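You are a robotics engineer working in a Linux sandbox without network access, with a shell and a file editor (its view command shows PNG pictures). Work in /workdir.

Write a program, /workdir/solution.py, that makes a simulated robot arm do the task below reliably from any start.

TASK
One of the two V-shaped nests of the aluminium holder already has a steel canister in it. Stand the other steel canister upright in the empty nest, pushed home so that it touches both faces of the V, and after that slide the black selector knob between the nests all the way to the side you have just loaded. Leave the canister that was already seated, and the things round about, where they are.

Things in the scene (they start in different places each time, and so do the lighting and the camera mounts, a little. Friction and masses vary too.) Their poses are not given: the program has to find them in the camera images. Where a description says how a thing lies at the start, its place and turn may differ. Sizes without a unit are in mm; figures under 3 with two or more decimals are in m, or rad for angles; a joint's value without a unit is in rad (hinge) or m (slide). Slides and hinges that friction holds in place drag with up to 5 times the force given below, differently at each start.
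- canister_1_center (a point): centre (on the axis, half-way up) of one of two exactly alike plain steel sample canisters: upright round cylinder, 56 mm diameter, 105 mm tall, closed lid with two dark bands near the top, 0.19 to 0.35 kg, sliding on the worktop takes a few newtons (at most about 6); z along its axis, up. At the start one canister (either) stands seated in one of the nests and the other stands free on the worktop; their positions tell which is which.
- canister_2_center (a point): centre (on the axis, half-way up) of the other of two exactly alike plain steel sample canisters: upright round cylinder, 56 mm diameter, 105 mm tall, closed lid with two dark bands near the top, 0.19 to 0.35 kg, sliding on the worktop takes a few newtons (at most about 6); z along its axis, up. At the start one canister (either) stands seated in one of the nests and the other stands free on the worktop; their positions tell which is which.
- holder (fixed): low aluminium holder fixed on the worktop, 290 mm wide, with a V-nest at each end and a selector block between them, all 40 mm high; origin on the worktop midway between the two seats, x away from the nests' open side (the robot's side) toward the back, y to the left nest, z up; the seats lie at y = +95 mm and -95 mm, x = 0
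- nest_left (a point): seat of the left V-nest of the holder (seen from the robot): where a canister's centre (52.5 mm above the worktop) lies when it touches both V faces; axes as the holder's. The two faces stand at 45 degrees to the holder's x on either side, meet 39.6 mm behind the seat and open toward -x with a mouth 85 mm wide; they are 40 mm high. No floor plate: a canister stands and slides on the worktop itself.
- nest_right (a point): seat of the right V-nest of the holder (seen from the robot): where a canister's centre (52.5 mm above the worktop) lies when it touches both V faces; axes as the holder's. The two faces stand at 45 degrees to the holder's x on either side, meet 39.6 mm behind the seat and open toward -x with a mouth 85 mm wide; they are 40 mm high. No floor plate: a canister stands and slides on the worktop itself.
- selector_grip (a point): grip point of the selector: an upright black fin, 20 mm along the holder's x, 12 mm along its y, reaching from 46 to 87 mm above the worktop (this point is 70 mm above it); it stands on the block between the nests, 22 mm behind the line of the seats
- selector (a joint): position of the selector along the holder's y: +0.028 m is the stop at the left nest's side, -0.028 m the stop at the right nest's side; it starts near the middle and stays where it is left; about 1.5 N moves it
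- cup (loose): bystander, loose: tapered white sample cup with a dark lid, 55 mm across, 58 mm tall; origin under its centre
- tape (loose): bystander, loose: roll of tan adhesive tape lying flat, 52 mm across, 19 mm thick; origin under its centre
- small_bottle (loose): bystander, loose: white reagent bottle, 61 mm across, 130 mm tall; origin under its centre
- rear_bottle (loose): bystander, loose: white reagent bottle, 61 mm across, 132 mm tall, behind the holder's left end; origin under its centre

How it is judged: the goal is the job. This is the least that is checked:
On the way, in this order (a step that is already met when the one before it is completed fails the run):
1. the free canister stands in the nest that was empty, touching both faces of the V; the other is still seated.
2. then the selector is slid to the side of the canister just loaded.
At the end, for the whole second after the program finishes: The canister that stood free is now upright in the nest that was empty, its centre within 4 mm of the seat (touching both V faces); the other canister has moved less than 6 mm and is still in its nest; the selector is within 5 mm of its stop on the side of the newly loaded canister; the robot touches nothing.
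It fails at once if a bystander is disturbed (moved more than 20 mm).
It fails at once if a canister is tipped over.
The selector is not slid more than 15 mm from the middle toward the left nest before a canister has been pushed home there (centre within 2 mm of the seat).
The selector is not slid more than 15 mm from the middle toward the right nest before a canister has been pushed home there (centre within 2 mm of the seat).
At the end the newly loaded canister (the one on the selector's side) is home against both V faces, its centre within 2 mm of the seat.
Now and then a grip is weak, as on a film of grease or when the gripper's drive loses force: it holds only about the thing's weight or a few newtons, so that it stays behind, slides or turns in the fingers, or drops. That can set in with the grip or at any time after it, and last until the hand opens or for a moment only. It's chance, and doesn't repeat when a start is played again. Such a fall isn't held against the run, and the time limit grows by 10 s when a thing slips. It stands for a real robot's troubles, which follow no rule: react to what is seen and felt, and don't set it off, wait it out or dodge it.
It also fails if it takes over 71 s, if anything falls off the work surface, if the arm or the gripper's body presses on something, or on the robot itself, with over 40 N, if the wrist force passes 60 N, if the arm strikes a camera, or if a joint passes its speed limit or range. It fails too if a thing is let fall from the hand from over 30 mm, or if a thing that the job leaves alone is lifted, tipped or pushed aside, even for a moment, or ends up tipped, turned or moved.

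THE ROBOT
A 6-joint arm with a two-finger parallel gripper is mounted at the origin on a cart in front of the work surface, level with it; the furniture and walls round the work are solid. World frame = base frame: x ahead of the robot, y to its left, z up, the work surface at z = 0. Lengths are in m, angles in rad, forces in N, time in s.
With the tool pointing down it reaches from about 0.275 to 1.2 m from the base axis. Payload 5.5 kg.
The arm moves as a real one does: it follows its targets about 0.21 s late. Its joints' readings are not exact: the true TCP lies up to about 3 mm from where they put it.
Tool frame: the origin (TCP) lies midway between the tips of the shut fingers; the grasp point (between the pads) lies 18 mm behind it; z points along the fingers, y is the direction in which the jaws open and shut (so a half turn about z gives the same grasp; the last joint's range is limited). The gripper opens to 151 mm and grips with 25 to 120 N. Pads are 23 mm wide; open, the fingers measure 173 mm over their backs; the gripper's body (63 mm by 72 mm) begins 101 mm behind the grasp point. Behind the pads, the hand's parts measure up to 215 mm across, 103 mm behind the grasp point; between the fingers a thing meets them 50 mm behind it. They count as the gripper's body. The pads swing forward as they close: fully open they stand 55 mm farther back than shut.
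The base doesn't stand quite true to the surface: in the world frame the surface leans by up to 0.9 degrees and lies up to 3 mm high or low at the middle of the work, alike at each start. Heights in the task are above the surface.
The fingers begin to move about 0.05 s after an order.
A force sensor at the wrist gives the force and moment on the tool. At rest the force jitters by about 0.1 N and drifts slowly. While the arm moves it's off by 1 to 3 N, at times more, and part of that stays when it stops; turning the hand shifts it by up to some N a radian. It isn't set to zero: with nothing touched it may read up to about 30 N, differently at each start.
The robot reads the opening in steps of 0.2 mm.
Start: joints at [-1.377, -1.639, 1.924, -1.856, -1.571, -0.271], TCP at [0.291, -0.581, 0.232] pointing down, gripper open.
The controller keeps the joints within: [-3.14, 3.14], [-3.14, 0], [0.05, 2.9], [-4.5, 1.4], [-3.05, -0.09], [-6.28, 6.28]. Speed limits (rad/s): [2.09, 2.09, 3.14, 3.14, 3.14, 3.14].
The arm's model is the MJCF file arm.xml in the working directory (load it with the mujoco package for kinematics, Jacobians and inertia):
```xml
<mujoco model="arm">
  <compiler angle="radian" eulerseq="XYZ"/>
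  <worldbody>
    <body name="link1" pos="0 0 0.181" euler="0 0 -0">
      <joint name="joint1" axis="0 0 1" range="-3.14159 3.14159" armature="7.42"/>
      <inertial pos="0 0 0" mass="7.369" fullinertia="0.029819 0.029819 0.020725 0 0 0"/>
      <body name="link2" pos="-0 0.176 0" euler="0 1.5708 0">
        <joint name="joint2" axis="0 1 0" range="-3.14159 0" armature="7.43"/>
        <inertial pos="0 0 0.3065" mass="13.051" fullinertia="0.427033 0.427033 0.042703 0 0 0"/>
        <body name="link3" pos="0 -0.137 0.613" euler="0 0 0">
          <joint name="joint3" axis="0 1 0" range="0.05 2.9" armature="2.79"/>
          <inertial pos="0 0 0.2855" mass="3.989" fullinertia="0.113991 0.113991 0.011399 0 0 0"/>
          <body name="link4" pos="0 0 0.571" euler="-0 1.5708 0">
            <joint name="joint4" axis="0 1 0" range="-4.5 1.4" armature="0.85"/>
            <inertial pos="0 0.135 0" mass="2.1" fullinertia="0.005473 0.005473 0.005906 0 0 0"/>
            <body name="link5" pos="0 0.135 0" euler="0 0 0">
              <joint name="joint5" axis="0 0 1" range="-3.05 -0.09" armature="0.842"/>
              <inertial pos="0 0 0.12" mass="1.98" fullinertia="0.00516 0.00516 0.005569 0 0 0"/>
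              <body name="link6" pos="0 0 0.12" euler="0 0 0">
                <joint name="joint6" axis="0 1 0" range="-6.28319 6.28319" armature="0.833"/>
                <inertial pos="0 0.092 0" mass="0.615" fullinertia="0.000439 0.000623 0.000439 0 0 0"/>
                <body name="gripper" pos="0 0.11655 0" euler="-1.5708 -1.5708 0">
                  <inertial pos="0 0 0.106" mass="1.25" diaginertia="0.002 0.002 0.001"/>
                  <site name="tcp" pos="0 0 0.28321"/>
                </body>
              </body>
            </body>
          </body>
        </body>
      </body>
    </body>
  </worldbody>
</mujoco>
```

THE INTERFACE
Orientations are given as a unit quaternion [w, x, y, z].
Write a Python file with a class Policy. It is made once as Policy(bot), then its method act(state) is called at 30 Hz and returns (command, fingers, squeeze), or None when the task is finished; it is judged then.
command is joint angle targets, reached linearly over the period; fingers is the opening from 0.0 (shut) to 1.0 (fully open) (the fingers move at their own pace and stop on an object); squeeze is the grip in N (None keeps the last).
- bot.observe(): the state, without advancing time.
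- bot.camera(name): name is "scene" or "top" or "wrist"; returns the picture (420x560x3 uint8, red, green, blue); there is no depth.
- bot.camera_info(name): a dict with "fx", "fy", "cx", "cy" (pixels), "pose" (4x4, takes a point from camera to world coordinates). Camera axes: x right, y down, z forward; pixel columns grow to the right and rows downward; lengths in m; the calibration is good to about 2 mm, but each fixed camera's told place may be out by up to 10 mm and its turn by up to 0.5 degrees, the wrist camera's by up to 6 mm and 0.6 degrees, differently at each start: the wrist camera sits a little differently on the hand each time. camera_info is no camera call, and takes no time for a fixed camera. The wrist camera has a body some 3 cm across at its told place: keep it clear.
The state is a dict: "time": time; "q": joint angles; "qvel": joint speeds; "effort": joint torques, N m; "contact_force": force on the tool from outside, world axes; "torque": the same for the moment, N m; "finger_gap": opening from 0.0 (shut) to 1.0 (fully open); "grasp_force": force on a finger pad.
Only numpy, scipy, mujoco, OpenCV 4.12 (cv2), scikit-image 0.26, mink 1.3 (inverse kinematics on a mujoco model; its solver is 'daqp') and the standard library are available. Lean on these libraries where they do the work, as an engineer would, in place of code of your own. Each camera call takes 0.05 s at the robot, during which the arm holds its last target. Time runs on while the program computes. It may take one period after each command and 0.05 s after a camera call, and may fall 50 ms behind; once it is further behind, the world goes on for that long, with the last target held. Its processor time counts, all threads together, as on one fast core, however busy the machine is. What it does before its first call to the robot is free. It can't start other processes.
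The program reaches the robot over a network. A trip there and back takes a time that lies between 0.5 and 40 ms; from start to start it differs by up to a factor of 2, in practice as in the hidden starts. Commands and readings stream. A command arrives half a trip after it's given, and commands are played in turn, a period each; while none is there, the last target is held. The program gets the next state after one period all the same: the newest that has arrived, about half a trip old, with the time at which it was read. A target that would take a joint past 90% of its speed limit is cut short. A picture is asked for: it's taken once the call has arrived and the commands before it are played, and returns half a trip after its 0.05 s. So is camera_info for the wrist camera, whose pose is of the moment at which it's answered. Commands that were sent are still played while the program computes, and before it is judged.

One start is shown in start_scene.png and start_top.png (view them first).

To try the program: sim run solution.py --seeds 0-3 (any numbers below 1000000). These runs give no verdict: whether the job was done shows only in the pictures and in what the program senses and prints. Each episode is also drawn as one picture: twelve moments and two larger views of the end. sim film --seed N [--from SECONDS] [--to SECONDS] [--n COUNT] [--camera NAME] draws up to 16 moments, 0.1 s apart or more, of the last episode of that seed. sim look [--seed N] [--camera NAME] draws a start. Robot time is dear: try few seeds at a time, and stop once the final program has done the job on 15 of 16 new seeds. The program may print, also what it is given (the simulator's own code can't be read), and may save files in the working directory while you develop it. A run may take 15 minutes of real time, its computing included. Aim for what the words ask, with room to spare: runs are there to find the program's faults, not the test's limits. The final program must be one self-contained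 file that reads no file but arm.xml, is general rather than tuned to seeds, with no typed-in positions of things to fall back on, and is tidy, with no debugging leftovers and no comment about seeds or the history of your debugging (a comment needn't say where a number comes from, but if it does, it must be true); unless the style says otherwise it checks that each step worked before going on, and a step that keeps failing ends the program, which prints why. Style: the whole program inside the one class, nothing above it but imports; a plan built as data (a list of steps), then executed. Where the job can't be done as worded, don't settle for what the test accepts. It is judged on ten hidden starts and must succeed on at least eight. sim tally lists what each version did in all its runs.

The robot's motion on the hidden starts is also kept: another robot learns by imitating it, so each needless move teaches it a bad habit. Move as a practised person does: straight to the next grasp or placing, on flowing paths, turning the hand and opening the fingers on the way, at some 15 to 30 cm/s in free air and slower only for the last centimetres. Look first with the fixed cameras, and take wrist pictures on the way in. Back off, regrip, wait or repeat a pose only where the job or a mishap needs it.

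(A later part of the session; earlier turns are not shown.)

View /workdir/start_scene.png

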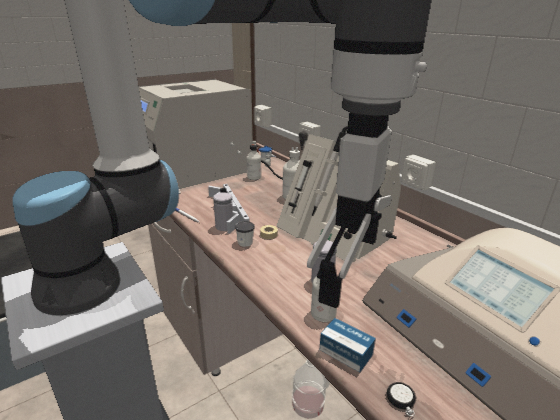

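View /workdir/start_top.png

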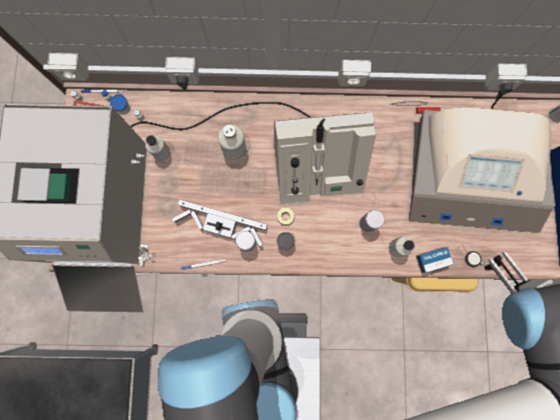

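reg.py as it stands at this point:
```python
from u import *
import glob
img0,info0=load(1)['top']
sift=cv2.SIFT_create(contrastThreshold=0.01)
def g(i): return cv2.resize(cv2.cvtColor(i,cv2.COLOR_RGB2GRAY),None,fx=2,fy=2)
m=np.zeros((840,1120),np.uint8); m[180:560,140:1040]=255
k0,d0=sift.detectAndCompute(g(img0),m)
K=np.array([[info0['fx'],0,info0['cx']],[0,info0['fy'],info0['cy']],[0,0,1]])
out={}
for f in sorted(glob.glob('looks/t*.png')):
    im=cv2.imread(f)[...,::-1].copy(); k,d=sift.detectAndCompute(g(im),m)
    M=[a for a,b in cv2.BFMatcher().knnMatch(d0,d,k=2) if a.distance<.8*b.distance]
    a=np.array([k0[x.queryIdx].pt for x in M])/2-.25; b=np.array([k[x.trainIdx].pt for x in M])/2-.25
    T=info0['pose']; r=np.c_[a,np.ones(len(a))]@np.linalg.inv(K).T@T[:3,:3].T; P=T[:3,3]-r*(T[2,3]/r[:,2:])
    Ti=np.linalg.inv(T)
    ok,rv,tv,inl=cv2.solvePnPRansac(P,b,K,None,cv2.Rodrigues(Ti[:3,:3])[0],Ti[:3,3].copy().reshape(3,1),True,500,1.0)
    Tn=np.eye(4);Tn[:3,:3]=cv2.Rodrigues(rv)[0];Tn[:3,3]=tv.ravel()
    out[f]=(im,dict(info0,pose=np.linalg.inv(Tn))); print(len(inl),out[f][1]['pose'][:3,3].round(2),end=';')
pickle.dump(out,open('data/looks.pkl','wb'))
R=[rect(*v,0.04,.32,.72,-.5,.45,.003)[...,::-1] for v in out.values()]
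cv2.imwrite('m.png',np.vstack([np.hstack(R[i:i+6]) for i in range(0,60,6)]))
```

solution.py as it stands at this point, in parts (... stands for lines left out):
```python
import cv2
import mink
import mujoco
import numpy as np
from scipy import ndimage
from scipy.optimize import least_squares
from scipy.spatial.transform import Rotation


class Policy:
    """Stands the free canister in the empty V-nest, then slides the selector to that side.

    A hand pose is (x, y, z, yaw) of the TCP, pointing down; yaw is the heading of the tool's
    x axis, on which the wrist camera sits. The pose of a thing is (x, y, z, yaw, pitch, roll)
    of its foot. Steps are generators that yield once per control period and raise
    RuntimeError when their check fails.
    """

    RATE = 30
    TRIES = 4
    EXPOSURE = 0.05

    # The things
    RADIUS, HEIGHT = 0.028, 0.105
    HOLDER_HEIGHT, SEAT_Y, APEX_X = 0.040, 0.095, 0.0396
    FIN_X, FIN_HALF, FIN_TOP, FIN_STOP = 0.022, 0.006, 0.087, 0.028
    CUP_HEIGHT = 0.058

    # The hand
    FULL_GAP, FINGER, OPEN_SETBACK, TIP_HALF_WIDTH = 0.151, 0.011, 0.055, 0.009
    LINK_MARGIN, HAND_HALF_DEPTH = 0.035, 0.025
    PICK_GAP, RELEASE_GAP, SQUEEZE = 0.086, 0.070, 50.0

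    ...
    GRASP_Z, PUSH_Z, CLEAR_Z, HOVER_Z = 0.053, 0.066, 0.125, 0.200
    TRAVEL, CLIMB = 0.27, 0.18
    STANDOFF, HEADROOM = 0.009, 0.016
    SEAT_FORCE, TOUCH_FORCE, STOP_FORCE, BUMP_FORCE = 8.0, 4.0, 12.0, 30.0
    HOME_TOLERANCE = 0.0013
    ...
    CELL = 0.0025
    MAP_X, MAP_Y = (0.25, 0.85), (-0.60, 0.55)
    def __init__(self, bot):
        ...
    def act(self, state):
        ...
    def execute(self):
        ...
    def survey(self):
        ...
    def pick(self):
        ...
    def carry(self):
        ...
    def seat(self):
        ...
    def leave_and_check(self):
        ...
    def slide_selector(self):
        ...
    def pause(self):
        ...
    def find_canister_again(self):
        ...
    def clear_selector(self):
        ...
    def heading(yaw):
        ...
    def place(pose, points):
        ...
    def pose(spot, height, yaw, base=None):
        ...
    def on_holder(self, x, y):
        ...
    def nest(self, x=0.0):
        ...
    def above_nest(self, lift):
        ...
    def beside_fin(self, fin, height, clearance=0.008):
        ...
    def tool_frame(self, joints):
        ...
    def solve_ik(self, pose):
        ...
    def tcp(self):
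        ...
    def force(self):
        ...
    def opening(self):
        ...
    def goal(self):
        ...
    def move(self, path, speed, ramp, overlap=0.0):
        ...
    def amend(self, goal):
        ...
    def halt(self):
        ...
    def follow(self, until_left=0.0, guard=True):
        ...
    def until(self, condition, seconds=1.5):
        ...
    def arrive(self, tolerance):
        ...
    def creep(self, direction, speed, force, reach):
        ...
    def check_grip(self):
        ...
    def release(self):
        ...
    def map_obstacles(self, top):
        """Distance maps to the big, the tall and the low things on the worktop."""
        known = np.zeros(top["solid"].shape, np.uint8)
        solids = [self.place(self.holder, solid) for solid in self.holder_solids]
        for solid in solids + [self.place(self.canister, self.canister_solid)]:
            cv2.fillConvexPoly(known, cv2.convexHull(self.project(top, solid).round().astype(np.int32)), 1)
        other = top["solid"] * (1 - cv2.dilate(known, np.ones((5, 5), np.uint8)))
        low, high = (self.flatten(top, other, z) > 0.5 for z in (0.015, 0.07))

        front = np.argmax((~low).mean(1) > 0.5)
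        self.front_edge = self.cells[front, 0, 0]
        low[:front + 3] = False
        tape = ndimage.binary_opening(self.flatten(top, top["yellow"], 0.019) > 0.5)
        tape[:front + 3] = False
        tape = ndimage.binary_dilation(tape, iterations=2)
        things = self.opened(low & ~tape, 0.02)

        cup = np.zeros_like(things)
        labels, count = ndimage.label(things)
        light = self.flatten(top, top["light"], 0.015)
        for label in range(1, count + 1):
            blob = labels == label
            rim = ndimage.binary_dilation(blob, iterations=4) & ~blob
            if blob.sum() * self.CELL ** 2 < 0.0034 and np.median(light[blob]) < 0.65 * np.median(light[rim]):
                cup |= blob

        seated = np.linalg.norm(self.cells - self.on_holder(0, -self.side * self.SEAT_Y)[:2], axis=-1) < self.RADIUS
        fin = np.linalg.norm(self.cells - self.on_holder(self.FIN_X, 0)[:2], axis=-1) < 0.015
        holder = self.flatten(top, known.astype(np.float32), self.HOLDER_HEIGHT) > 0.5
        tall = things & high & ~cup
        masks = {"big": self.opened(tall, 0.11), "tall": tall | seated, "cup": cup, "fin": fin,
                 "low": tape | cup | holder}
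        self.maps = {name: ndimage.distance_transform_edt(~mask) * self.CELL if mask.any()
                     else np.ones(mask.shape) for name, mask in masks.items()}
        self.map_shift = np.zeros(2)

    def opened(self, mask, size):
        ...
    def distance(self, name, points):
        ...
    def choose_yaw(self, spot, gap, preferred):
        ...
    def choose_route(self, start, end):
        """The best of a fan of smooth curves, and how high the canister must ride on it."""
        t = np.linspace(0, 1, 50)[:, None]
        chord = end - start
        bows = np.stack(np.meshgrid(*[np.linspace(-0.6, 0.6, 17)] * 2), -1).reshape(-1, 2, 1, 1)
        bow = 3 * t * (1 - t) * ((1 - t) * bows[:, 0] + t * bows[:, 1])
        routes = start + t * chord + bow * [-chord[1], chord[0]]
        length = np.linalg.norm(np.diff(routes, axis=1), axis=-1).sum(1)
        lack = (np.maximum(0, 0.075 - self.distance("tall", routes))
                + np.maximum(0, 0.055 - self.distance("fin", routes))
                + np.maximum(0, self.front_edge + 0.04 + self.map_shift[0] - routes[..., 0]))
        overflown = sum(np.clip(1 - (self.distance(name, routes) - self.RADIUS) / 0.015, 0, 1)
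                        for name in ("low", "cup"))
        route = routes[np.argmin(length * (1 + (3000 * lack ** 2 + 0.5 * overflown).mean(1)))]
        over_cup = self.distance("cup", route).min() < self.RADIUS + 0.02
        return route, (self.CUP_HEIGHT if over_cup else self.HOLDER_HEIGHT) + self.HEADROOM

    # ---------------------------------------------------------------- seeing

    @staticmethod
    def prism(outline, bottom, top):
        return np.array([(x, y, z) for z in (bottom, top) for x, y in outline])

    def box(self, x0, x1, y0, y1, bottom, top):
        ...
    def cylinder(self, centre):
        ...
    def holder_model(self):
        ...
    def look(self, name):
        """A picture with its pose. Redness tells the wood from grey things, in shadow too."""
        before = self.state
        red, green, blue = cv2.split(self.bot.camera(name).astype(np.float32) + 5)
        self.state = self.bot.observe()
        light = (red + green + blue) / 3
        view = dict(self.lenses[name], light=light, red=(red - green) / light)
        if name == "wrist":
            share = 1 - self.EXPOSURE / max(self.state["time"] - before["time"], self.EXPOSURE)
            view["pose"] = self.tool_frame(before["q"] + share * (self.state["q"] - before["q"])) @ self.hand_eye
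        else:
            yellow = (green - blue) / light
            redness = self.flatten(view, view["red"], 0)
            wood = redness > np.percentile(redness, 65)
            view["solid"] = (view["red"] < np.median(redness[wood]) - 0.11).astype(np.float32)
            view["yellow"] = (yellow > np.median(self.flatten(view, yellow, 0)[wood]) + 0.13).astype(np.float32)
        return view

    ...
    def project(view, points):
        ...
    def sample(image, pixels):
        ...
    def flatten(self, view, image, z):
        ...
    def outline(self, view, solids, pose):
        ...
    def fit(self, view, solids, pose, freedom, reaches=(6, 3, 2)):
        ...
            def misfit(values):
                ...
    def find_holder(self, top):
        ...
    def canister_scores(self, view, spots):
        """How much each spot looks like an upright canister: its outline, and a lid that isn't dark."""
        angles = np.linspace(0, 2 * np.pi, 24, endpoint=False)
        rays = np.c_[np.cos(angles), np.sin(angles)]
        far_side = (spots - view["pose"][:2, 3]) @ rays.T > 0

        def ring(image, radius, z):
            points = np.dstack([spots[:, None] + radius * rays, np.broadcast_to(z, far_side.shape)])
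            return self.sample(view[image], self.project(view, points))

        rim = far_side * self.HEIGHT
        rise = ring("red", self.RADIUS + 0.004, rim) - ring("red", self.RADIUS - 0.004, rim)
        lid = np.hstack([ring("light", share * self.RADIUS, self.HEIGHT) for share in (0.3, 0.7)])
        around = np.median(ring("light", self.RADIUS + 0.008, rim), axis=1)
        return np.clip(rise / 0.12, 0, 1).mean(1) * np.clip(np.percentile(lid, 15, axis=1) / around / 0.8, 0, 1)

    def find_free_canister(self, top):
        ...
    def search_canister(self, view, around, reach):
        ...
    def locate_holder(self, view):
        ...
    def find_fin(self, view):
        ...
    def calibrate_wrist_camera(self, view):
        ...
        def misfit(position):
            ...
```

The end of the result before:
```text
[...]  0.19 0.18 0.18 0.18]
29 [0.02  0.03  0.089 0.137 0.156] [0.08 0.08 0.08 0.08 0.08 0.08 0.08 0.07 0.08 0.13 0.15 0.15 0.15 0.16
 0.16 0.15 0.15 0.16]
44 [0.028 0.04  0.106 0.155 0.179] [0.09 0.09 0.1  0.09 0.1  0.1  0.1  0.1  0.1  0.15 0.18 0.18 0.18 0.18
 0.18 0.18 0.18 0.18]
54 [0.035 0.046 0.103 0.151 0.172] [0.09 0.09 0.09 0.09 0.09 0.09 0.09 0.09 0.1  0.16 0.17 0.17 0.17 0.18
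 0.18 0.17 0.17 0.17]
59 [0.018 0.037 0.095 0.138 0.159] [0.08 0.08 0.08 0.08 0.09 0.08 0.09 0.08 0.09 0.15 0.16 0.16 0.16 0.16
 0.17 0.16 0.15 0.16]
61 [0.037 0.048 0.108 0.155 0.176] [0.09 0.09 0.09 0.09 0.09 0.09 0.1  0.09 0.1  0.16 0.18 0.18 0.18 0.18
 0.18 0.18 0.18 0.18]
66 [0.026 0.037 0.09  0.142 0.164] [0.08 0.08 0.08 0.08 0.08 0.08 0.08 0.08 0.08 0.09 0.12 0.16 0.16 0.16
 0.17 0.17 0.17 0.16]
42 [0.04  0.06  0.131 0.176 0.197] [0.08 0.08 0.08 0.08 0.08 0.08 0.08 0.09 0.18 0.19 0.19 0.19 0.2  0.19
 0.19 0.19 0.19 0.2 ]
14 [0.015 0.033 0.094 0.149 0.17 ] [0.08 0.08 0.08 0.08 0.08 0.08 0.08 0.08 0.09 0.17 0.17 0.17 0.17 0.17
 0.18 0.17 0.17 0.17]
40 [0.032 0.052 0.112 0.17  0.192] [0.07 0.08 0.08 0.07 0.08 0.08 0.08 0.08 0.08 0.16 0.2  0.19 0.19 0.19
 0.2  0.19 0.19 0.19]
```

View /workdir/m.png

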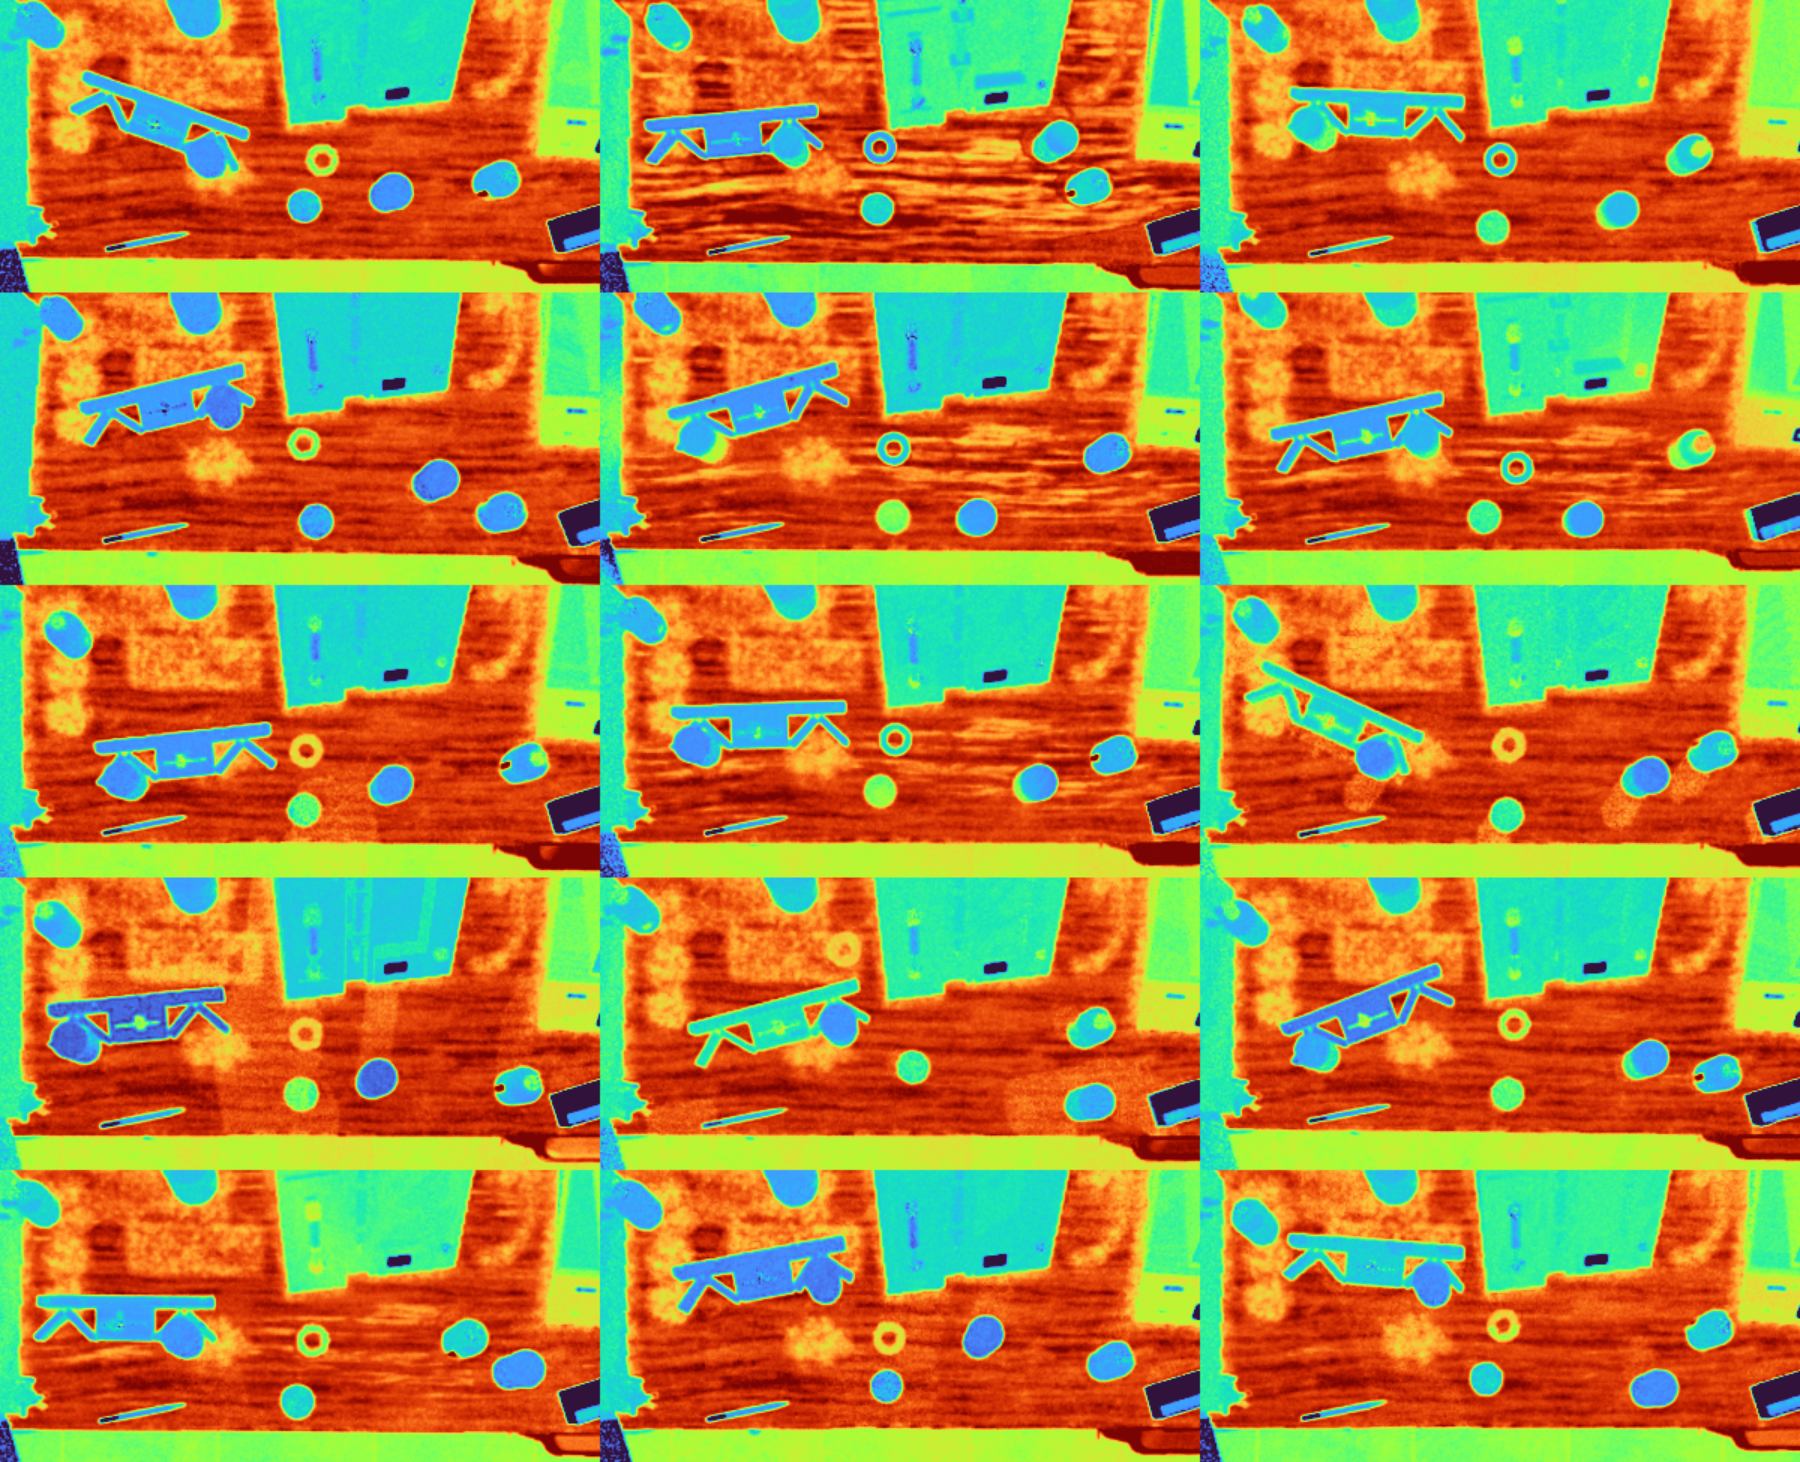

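```bash
cd /workdir; python - <<'E'
s=open('solution.py').read()
def rep(a,b):
    global s
    assert a in s,a
    s=s.replace(a,b)
rep('np.median(redness[wood]) - 0.11)','0.6 * np.median(redness[wood]))')
rep('red=(red - green) / light)','red=np.maximum((red - green) / light, -0.03))')
rep('''        return np.clip(rise / 0.12, 0, 1).mean(1) * np.clip(np.percentile(lid, 15, axis=1) / around / 0.8, 0, 1)''',
'''        return np.clip(rise / 0.1, 0, 1).mean(1) * np.clip(np.percentile(lid, 15, axis=1) / around / 0.8, 0, 1)''')
a=s.index('        cup = np.zeros_like(things)'); b=s.index('        seated = np.linalg')
s=s[:a]+'''        labels, count = ndimage.label(things)
        light = self.flatten(top, top["light"], 0.015)
        cup, darkest = np.zeros_like(things), 0.8
        for label in range(1, count + 1):
            blob = labels == label
            if 0.0018 < blob.sum() * self.CELL ** 2 < 0.0034:
                rim = ndimage.binary_dilation(blob, iterations=4) & ~blob
                shade = np.percentile(light[blob], 70) / np.median(light[rim])
                print(round(blob.sum() * self.CELL ** 2,4),round(shade,2),end=' | ')
                if shade < darkest:
                    cup, darkest = blob, shade

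'''+s[b:]
rep('"big": self.opened(tall, 0.11), "tall"','"big": big, "tall"')
rep('        masks = {"big"','''        big = ndimage.binary_propagation(self.opened(tall, 0.11), mask=self.opened(tall, 0.07))
        masks = {"big"''')
a=s.index('        t = np.linspace(0, 1, 50)'); b=s.index('    # ---------------------------------------------------------------- seeing')
s=s[:a]+'''        t = np.linspace(0, 1, 40)
        chord = end - start
        weights = np.stack(np.meshgrid(np.linspace(-0.4, 0.4, 17), np.linspace(-0.15, 0.15, 7),
                                       np.linspace(-0.06, 0.06, 5)), -1).reshape(-1, 3)
        bows = weights @ np.sin(np.pi * np.outer([1, 2, 3], t))
        routes = start + t[:, None] * chord + bows[..., None] * [-chord[1], chord[0]]
        room = {name: self.distance(name, routes) - self.RADIUS for name in self.maps}

        heights = {"cup": self.CUP_HEIGHT, "fin": self.FIN_TOP, "tall": self.BOTTLE_HEIGHT}
        under = np.max([height * (room[name].min(1) < 0.014) for name, height in heights.items()], axis=0)
        lift = np.maximum(under, self.HOLDER_HEIGHT) + self.HEADROOM
        length = np.linalg.norm(np.diff(routes, axis=1), axis=-1).sum(1)
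        lack = (np.maximum(0, 0.045 - room["tall"]) + np.maximum(0, 0.055 - room["big"])
                + np.maximum(0, self.front_edge + self.map_shift[0] + 0.04 - routes[..., 0]))
        overflown = np.clip(1 - room["low"] / 0.015, 0, 1)
        bends = weights ** 2 @ [0, 2, 10]
        best = np.argmin(length * (1 + bends + (3000 * lack ** 2 + 0.5 * overflown).mean(1)) + 3 * lift)
        return routes[best], lift[best]

'''+s[b:]
rep('    CUP_HEIGHT = 0.058','    CUP_HEIGHT, BOTTLE_HEIGHT = 0.058, 0.132')
open('solution.py','w').write(s)
r=open('reg.py').read()
r=r.replace("    Tn=np.eye(4)","""    from scipy.optimize import least_squares
    from scipy.spatial.transform import Rotation as Ro
    I=inl.ravel()
    def mk(x):
        A=T.copy();A[:3,:3]=Ro.from_rotvec(x).as_matrix()@T[:3,:3];return A
    def mk2(x):
        A=mk(x[:3]);A[2,3]+=x[3];return A
    x=least_squares(lambda x:(proj(dict(info0,pose=mk2(x)),P[I])-b[I]).ravel(),np.zeros(4)).x
    Ai=np.linalg.inv(mk2(x));rv=cv2.Rodrigues(Ai[:3,:3])[0];tv=Ai[:3,3]
    Tn=np.eye(4)""")
open('reg.py','w').write(r)
E
python reg.py >/dev/null; python off.py
```

View /workdir/m.png

View /workdir/m2.png

```text
0.0024 0.61 | 0 t0.51 side 1 sc 1.00 next 0.48 pick -21 place -1 lift 0.074 clr 0.068 edge 0.340 [3.  0.8 2. ]
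0.0023 0.61 | 1 t0.49 side -1 sc 1.00 next 0.55 pick -15 place -0 lift 0.056 clr 0.117 edge 0.343 [ 4.5  0.7 -0.6]
0.0023 0.69 | 2 t0.50 side -1 sc 1.00 next 0.62 pick 18 place 1 lift 0.056 clr 0.089 edge 0.330 [2.4 6.1 1.1]
0.0023 0.6 | 3 t0.38 side -1 sc 0.99 next 0.55 pick -24 place -29 lift 0.074 clr 0.075 edge 0.335 [-0.2  2.1  2.5]
0.0022 0.62 | 4 t0.38 side 1 sc 0.93 next 0.57 pick 6 place -1 lift 0.056 clr 0.098 edge 0.330 [-1.2  2.  -4.1]
0.0021 0.72 | 0.0032 0.96 | 5 t0.37 side 1 sc 0.97 next 0.61 pick 54 place 46 lift 0.074 clr 0.064 edge 0.335 [-3.8  0.4 -2.5]
0.0021 0.8 | 0.0027 1.22 | 6 t0.39 side -1 sc 0.93 next 0.55 pick -3 place -0 lift 0.056 clr 0.093 edge 0.335 [0.1 0.3 4.1]
0.0023 0.65 | 0.0021 1.0 | 7 t0.50 side 1 sc 1.00 next 0.53 pick -24 place -0 lift 0.074 clr 0.049 edge 0.340 [0.4 3.6 1.9]
0.0021 0.83 | 0.0023 1.43 | 8 t0.37 side -1 sc 0.93 next 0.59 pick -27 place 1 lift 0.056 clr 0.063 edge 0.343 
0.0032 0.96 | 0.0023 0.71 | 9 t0.38 side 1 sc 1.00 next 0.58 pick 24 place 1 lift 0.056 clr 0.076 edge 0.343 
0.0024 0.69 | 10 t0.48 side -1 sc 0.99 next 0.52 pick 12 place -0 lift 0.056 clr 0.076 edge 0.345 
0.0023 0.68 | 11 t0.49 side 1 sc 0.99 next 0.56 pick 42 place -1 lift 0.056 clr 0.064 edge 0.343 
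0.0023 0.68 | 12 t0.38 side 1 sc 1.00 next 0.55 pick 15 place 1 lift 0.056 clr 0.082 edge 0.343 
0.0023 0.65 | 0.0034 1.1 | 13 t0.39 side 1 sc 1.00 next 0.52 pick 6 place -0 lift 0.074 clr 0.060 edge 0.343 
0.0023 0.62 | 14 t0.40 side 1 sc 1.00 next 0.53 pick 9 place -1 lift 0.056 clr 0.075 edge 0.343 
0.0022 0.67 | 15 t0.40 side 1 sc 1.00 next 0.55 pick -21 place -1 lift 0.074 clr 0.077 edge 0.343 
0.0024 0.61 | 16 t0.43 side -1 sc 1.00 next 0.54 pick -30 place -1 lift 0.074 clr 0.073 edge 0.345 
0.0022 0.63 | 17 t0.43 side -1 sc 1.00 next 0.55 pick 3 place 2 lift 0.056 clr 0.088 edge 0.343 
0.0022 0.62 | 18 t0.54 side 1 sc 1.00 next 0.58 pick 3 place -0 lift 0.056 clr 0.072 edge 0.345 
0.0022 0.6 | 19 t0.44 side -1 sc 1.00 next 0.53 pick 36 place 1 lift 0.074 clr 0.088 edge 0.345 
0.0022 0.66 | 20 t0.43 side 1 sc 1.00 next 0.47 pick -33 place -0 lift 0.074 clr 0.064 edge 0.343 
0.0022 0.67 | 21 t0.44 side -1 sc 1.00 next 0.53 pick 15 place 17 lift 0.056 clr 0.087 edge 0.343 
0.0023 0.63 | 22 t0.44 side -1 sc 0.99 next 0.56 pick 9 place -1 lift 0.056 clr 0.128 edge 0.345 
0.0022 0.74 | 23 t0.41 side -1 sc 0.96 next 0.56 pick 18 place 1 lift 0.056 clr 0.082 edge 0.343 
0.0022 0.7 | 0.0023 1.3 | 24 t0.38 side 1 sc 0.97 next 0.66 pick 12 place -1 lift 0.074 clr 0.077 edge 0.345 
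0.0022 0.59 | 25 t0.39 side 1 sc 1.00 next 0.58 pick -3 place -0 lift 0.074 clr 0.081 edge 0.345 
0.0023 0.66 | 0.0033 1.06 | 26 t0.39 side -1 sc 1.00 next 0.57 pick 0 place 13 lift 0.056 clr 0.090 edge 0.345 
0.0022 0.7 | 27 t0.36 side 1 sc 1.00 next 0.52 pick 18 place 0 lift 0.074 clr 0.066 edge 0.343 
0.0022 0.67 | 28 t0.30 side -1 sc 1.00 next 0.58 pick -30 place 1 lift 0.056 clr 0.090 edge 0.345 
0.0022 0.71 | 29 t0.42 side -1 sc 1.00 next 0.55 pick 6 place -0 lift 0.056 clr 0.098 edge 0.343 
0.0022 0.74 | 0.0031 1.15 | 30 t0.42 side -1 sc 1.00 next 0.55 pick -3 place -1 lift 0.056 clr 0.084 edge 0.343 
0.0022 0.69 | 31 t0.53 side 1 sc 0.99 next 0.54 pick -27 place 0 lift 0.056 clr 0.065 edge 0.343 
0.0023 0.62 | 32 t0.51 side 1 sc 1.00 next 0.54 pick 15 place 0 lift 0.056 clr 0.070 edge 0.343 
0.0026 1.13 | 0.0022 0.71 | 33 t0.41 side 1 sc 0.93 next 0.59 pick 36 place 1 lift 0.074 clr 0.077 edge 0.345 
0.0022 0.67 | 34 t0.42 side 1 sc 1.00 next 0.49 pick -33 place -9 lift 0.074 clr 0.043 edge 0.345 
0.0022 0.66 | 35 t0.42 side 1 sc 1.00 next 0.60 pick 0 place 0 lift 0.074 clr 0.069 edge 0.343 
0.0023 0.67 | 36 t0.44 side -1 sc 1.00 next 0.58 pick -27 place -1 lift 0.056 clr 0.071 edge 0.343 
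0.0023 0.67 | 37 t0.55 side 1 sc 1.00 next 0.59 pick 9 place 1 lift 0.056 clr 0.067 edge 0.343 
0.0023 0.76 | 38 t0.41 side 1 sc 1.00 next 0.67 pick -21 place -0 lift 0.056 clr 0.061 edge 0.343 
0.0022 0.67 | 39 t0.54 side -1 sc 1.00 next 0.57 pick 18 place 1 lift 0.056 clr 0.080 edge 0.345 
0.0022 0.67 | 40 t0.40 side 1 sc 1.00 next 0.59 pick -3 place 1 lift 0.074 clr 0.075 edge 0.345 
0.0022 0.76 | 41 t0.41 side -1 sc 1.00 next 0.62 pick 3 place -1 lift 0.074 clr 0.087 edge 0.345 
0.0023 0.83 | 0.0034 1.12 | 42 t0.38 side 1 sc 1.00 next 0.71 pick -84 place -57 lift 0.056 clr 0.043 edge 0.343 
0.0023 0.66 | 0.0022 1.0 | 43 t0.38 side 1 sc 1.00 next 0.53 pick -6 place 0 lift 0.103 clr 0.045 edge 0.343 
0.002 0.73 | 0.0034 1.1 | 44 t0.54 side -1 sc 0.95 next 0.57 pick 3 place 1 lift 0.074 clr 0.106 edge 0.343 
0.0023 0.68 | 45 t0.40 side -1 sc 1.00 next 0.55 pick -24 place 1 lift 0.074 clr 0.072 edge 0.343 
0.0022 0.7 | 0.0024 1.39 | 46 t0.42 side 1 sc 0.97 next 0.63 pick 45 place 1 lift 0.074 clr 0.072 edge 0.343 
0.0022 0.7 | 47 t0.37 side -1 sc 1.00 next 0.57 pick 9 place 1 lift 0.056 clr 0.073 edge 0.345 
0.0023 0.61 | 48 t0.43 side -1 sc 1.00 next 0.57 pick 18 place 0 lift 0.074 clr 0.080 edge 0.345 
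0.0023 0.68 | 49 t0.46 side 1 sc 1.00 next 0.62 pick -9 place -1 lift 0.074 clr 0.070 edge 0.343 
0.0022 0.68 | 0.0032 1.15 | 50 t0.32 side -1 sc 1.00 next 0.65 pick -24 place 0 lift 0.056 clr 0.077 edge 0.345 
0.0023 0.84 | 0.0033 1.16 | 0.0018 1.0 | 51 t0.44 side 1 sc 1.00 next 0.59 pick 39 place 1 lift 0.103 clr 0.048 edge 0.345 
0.003 1.3 | 0.0022 0.77 | 52 t0.38 side -1 sc 1.00 next 0.53 pick -33 place 1 lift 0.056 clr 0.062 edge 0.345 
0.0023 0.63 | 53 t0.40 side 1 sc 1.00 next 0.61 pick -24 place 1 lift 0.056 clr 0.060 edge 0.343 
0.0023 0.7 | 54 t0.46 side 1 sc 1.00 next 0.59 pick -51 place -26 lift 0.074 clr 0.064 edge 0.343 
0.0022 0.73 | 55 t0.32 side 1 sc 1.00 next 0.56 pick 6 place -1 lift 0.074 clr 0.105 edge 0.345 
0.0023 0.65 | 56 t0.54 side 1 sc 1.00 next 0.56 pick 45 place -0 lift 0.056 clr 0.080 edge 0.343 
0.0023 0.61 | 57 t0.41 side -1 sc 0.99 next 0.52 pick 18 place 1 lift 0.074 clr 0.116 edge 0.345 
0.0023 0.63 | 58 t0.45 side -1 sc 1.00 next 0.56 pick -30 place 0 lift 0.056 clr 0.094 edge 0.340 
0.0023 0.74 | 0.002 1.0 | 59 t0.34 side -1 sc 1.00 next 0.59 pick 6 place 0 lift 0.056 clr 0.084 edge 0.343 
0.0021 0.61 | 60 t0.32 side -1 sc 1.00 next 0.61 pick -45 place 1 lift 0.056 clr 0.085 edge 0.345 
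0.0022 0.75 | 61 t0.35 side 1 sc 1.00 next 0.61 pick 15 place -0 lift 0.056 clr 0.064 edge 0.343 
0.0023 0.59 | 0.0025 1.0 | 62 t0.32 side 1 sc 1.00 next 0.50 pick -33 place -0 lift 0.074 clr 0.068 edge 0.343 
0.0022 0.7 | 0.0033 1.08 | 63 t0.41 side -1 sc 0.97 next 0.51 pick 27 place -1 lift 0.074 clr 0.058 edge 0.345 
0.0022 0.64 | 64 t0.42 side 1 sc 1.00 next 0.51 pick -21 place 0 lift 0.074 clr 0.061 edge 0.343 
0.0023 0.62 | 65 t0.35 side 1 sc 1.00 next 0.47 pick -33 place 0 lift 0.074 clr 0.077 edge 0.343 
0.0022 0.73 | 66 t0.40 side -1 sc 0.97 next 0.60 pick 21 place -0 lift 0.056 clr 0.087 edge 0.345 
0.0023 0.65 | 67 t0.33 side 1 sc 1.00 next 0.62 pick -27 place 1 lift 0.074 clr 0.075 edge 0.343
```

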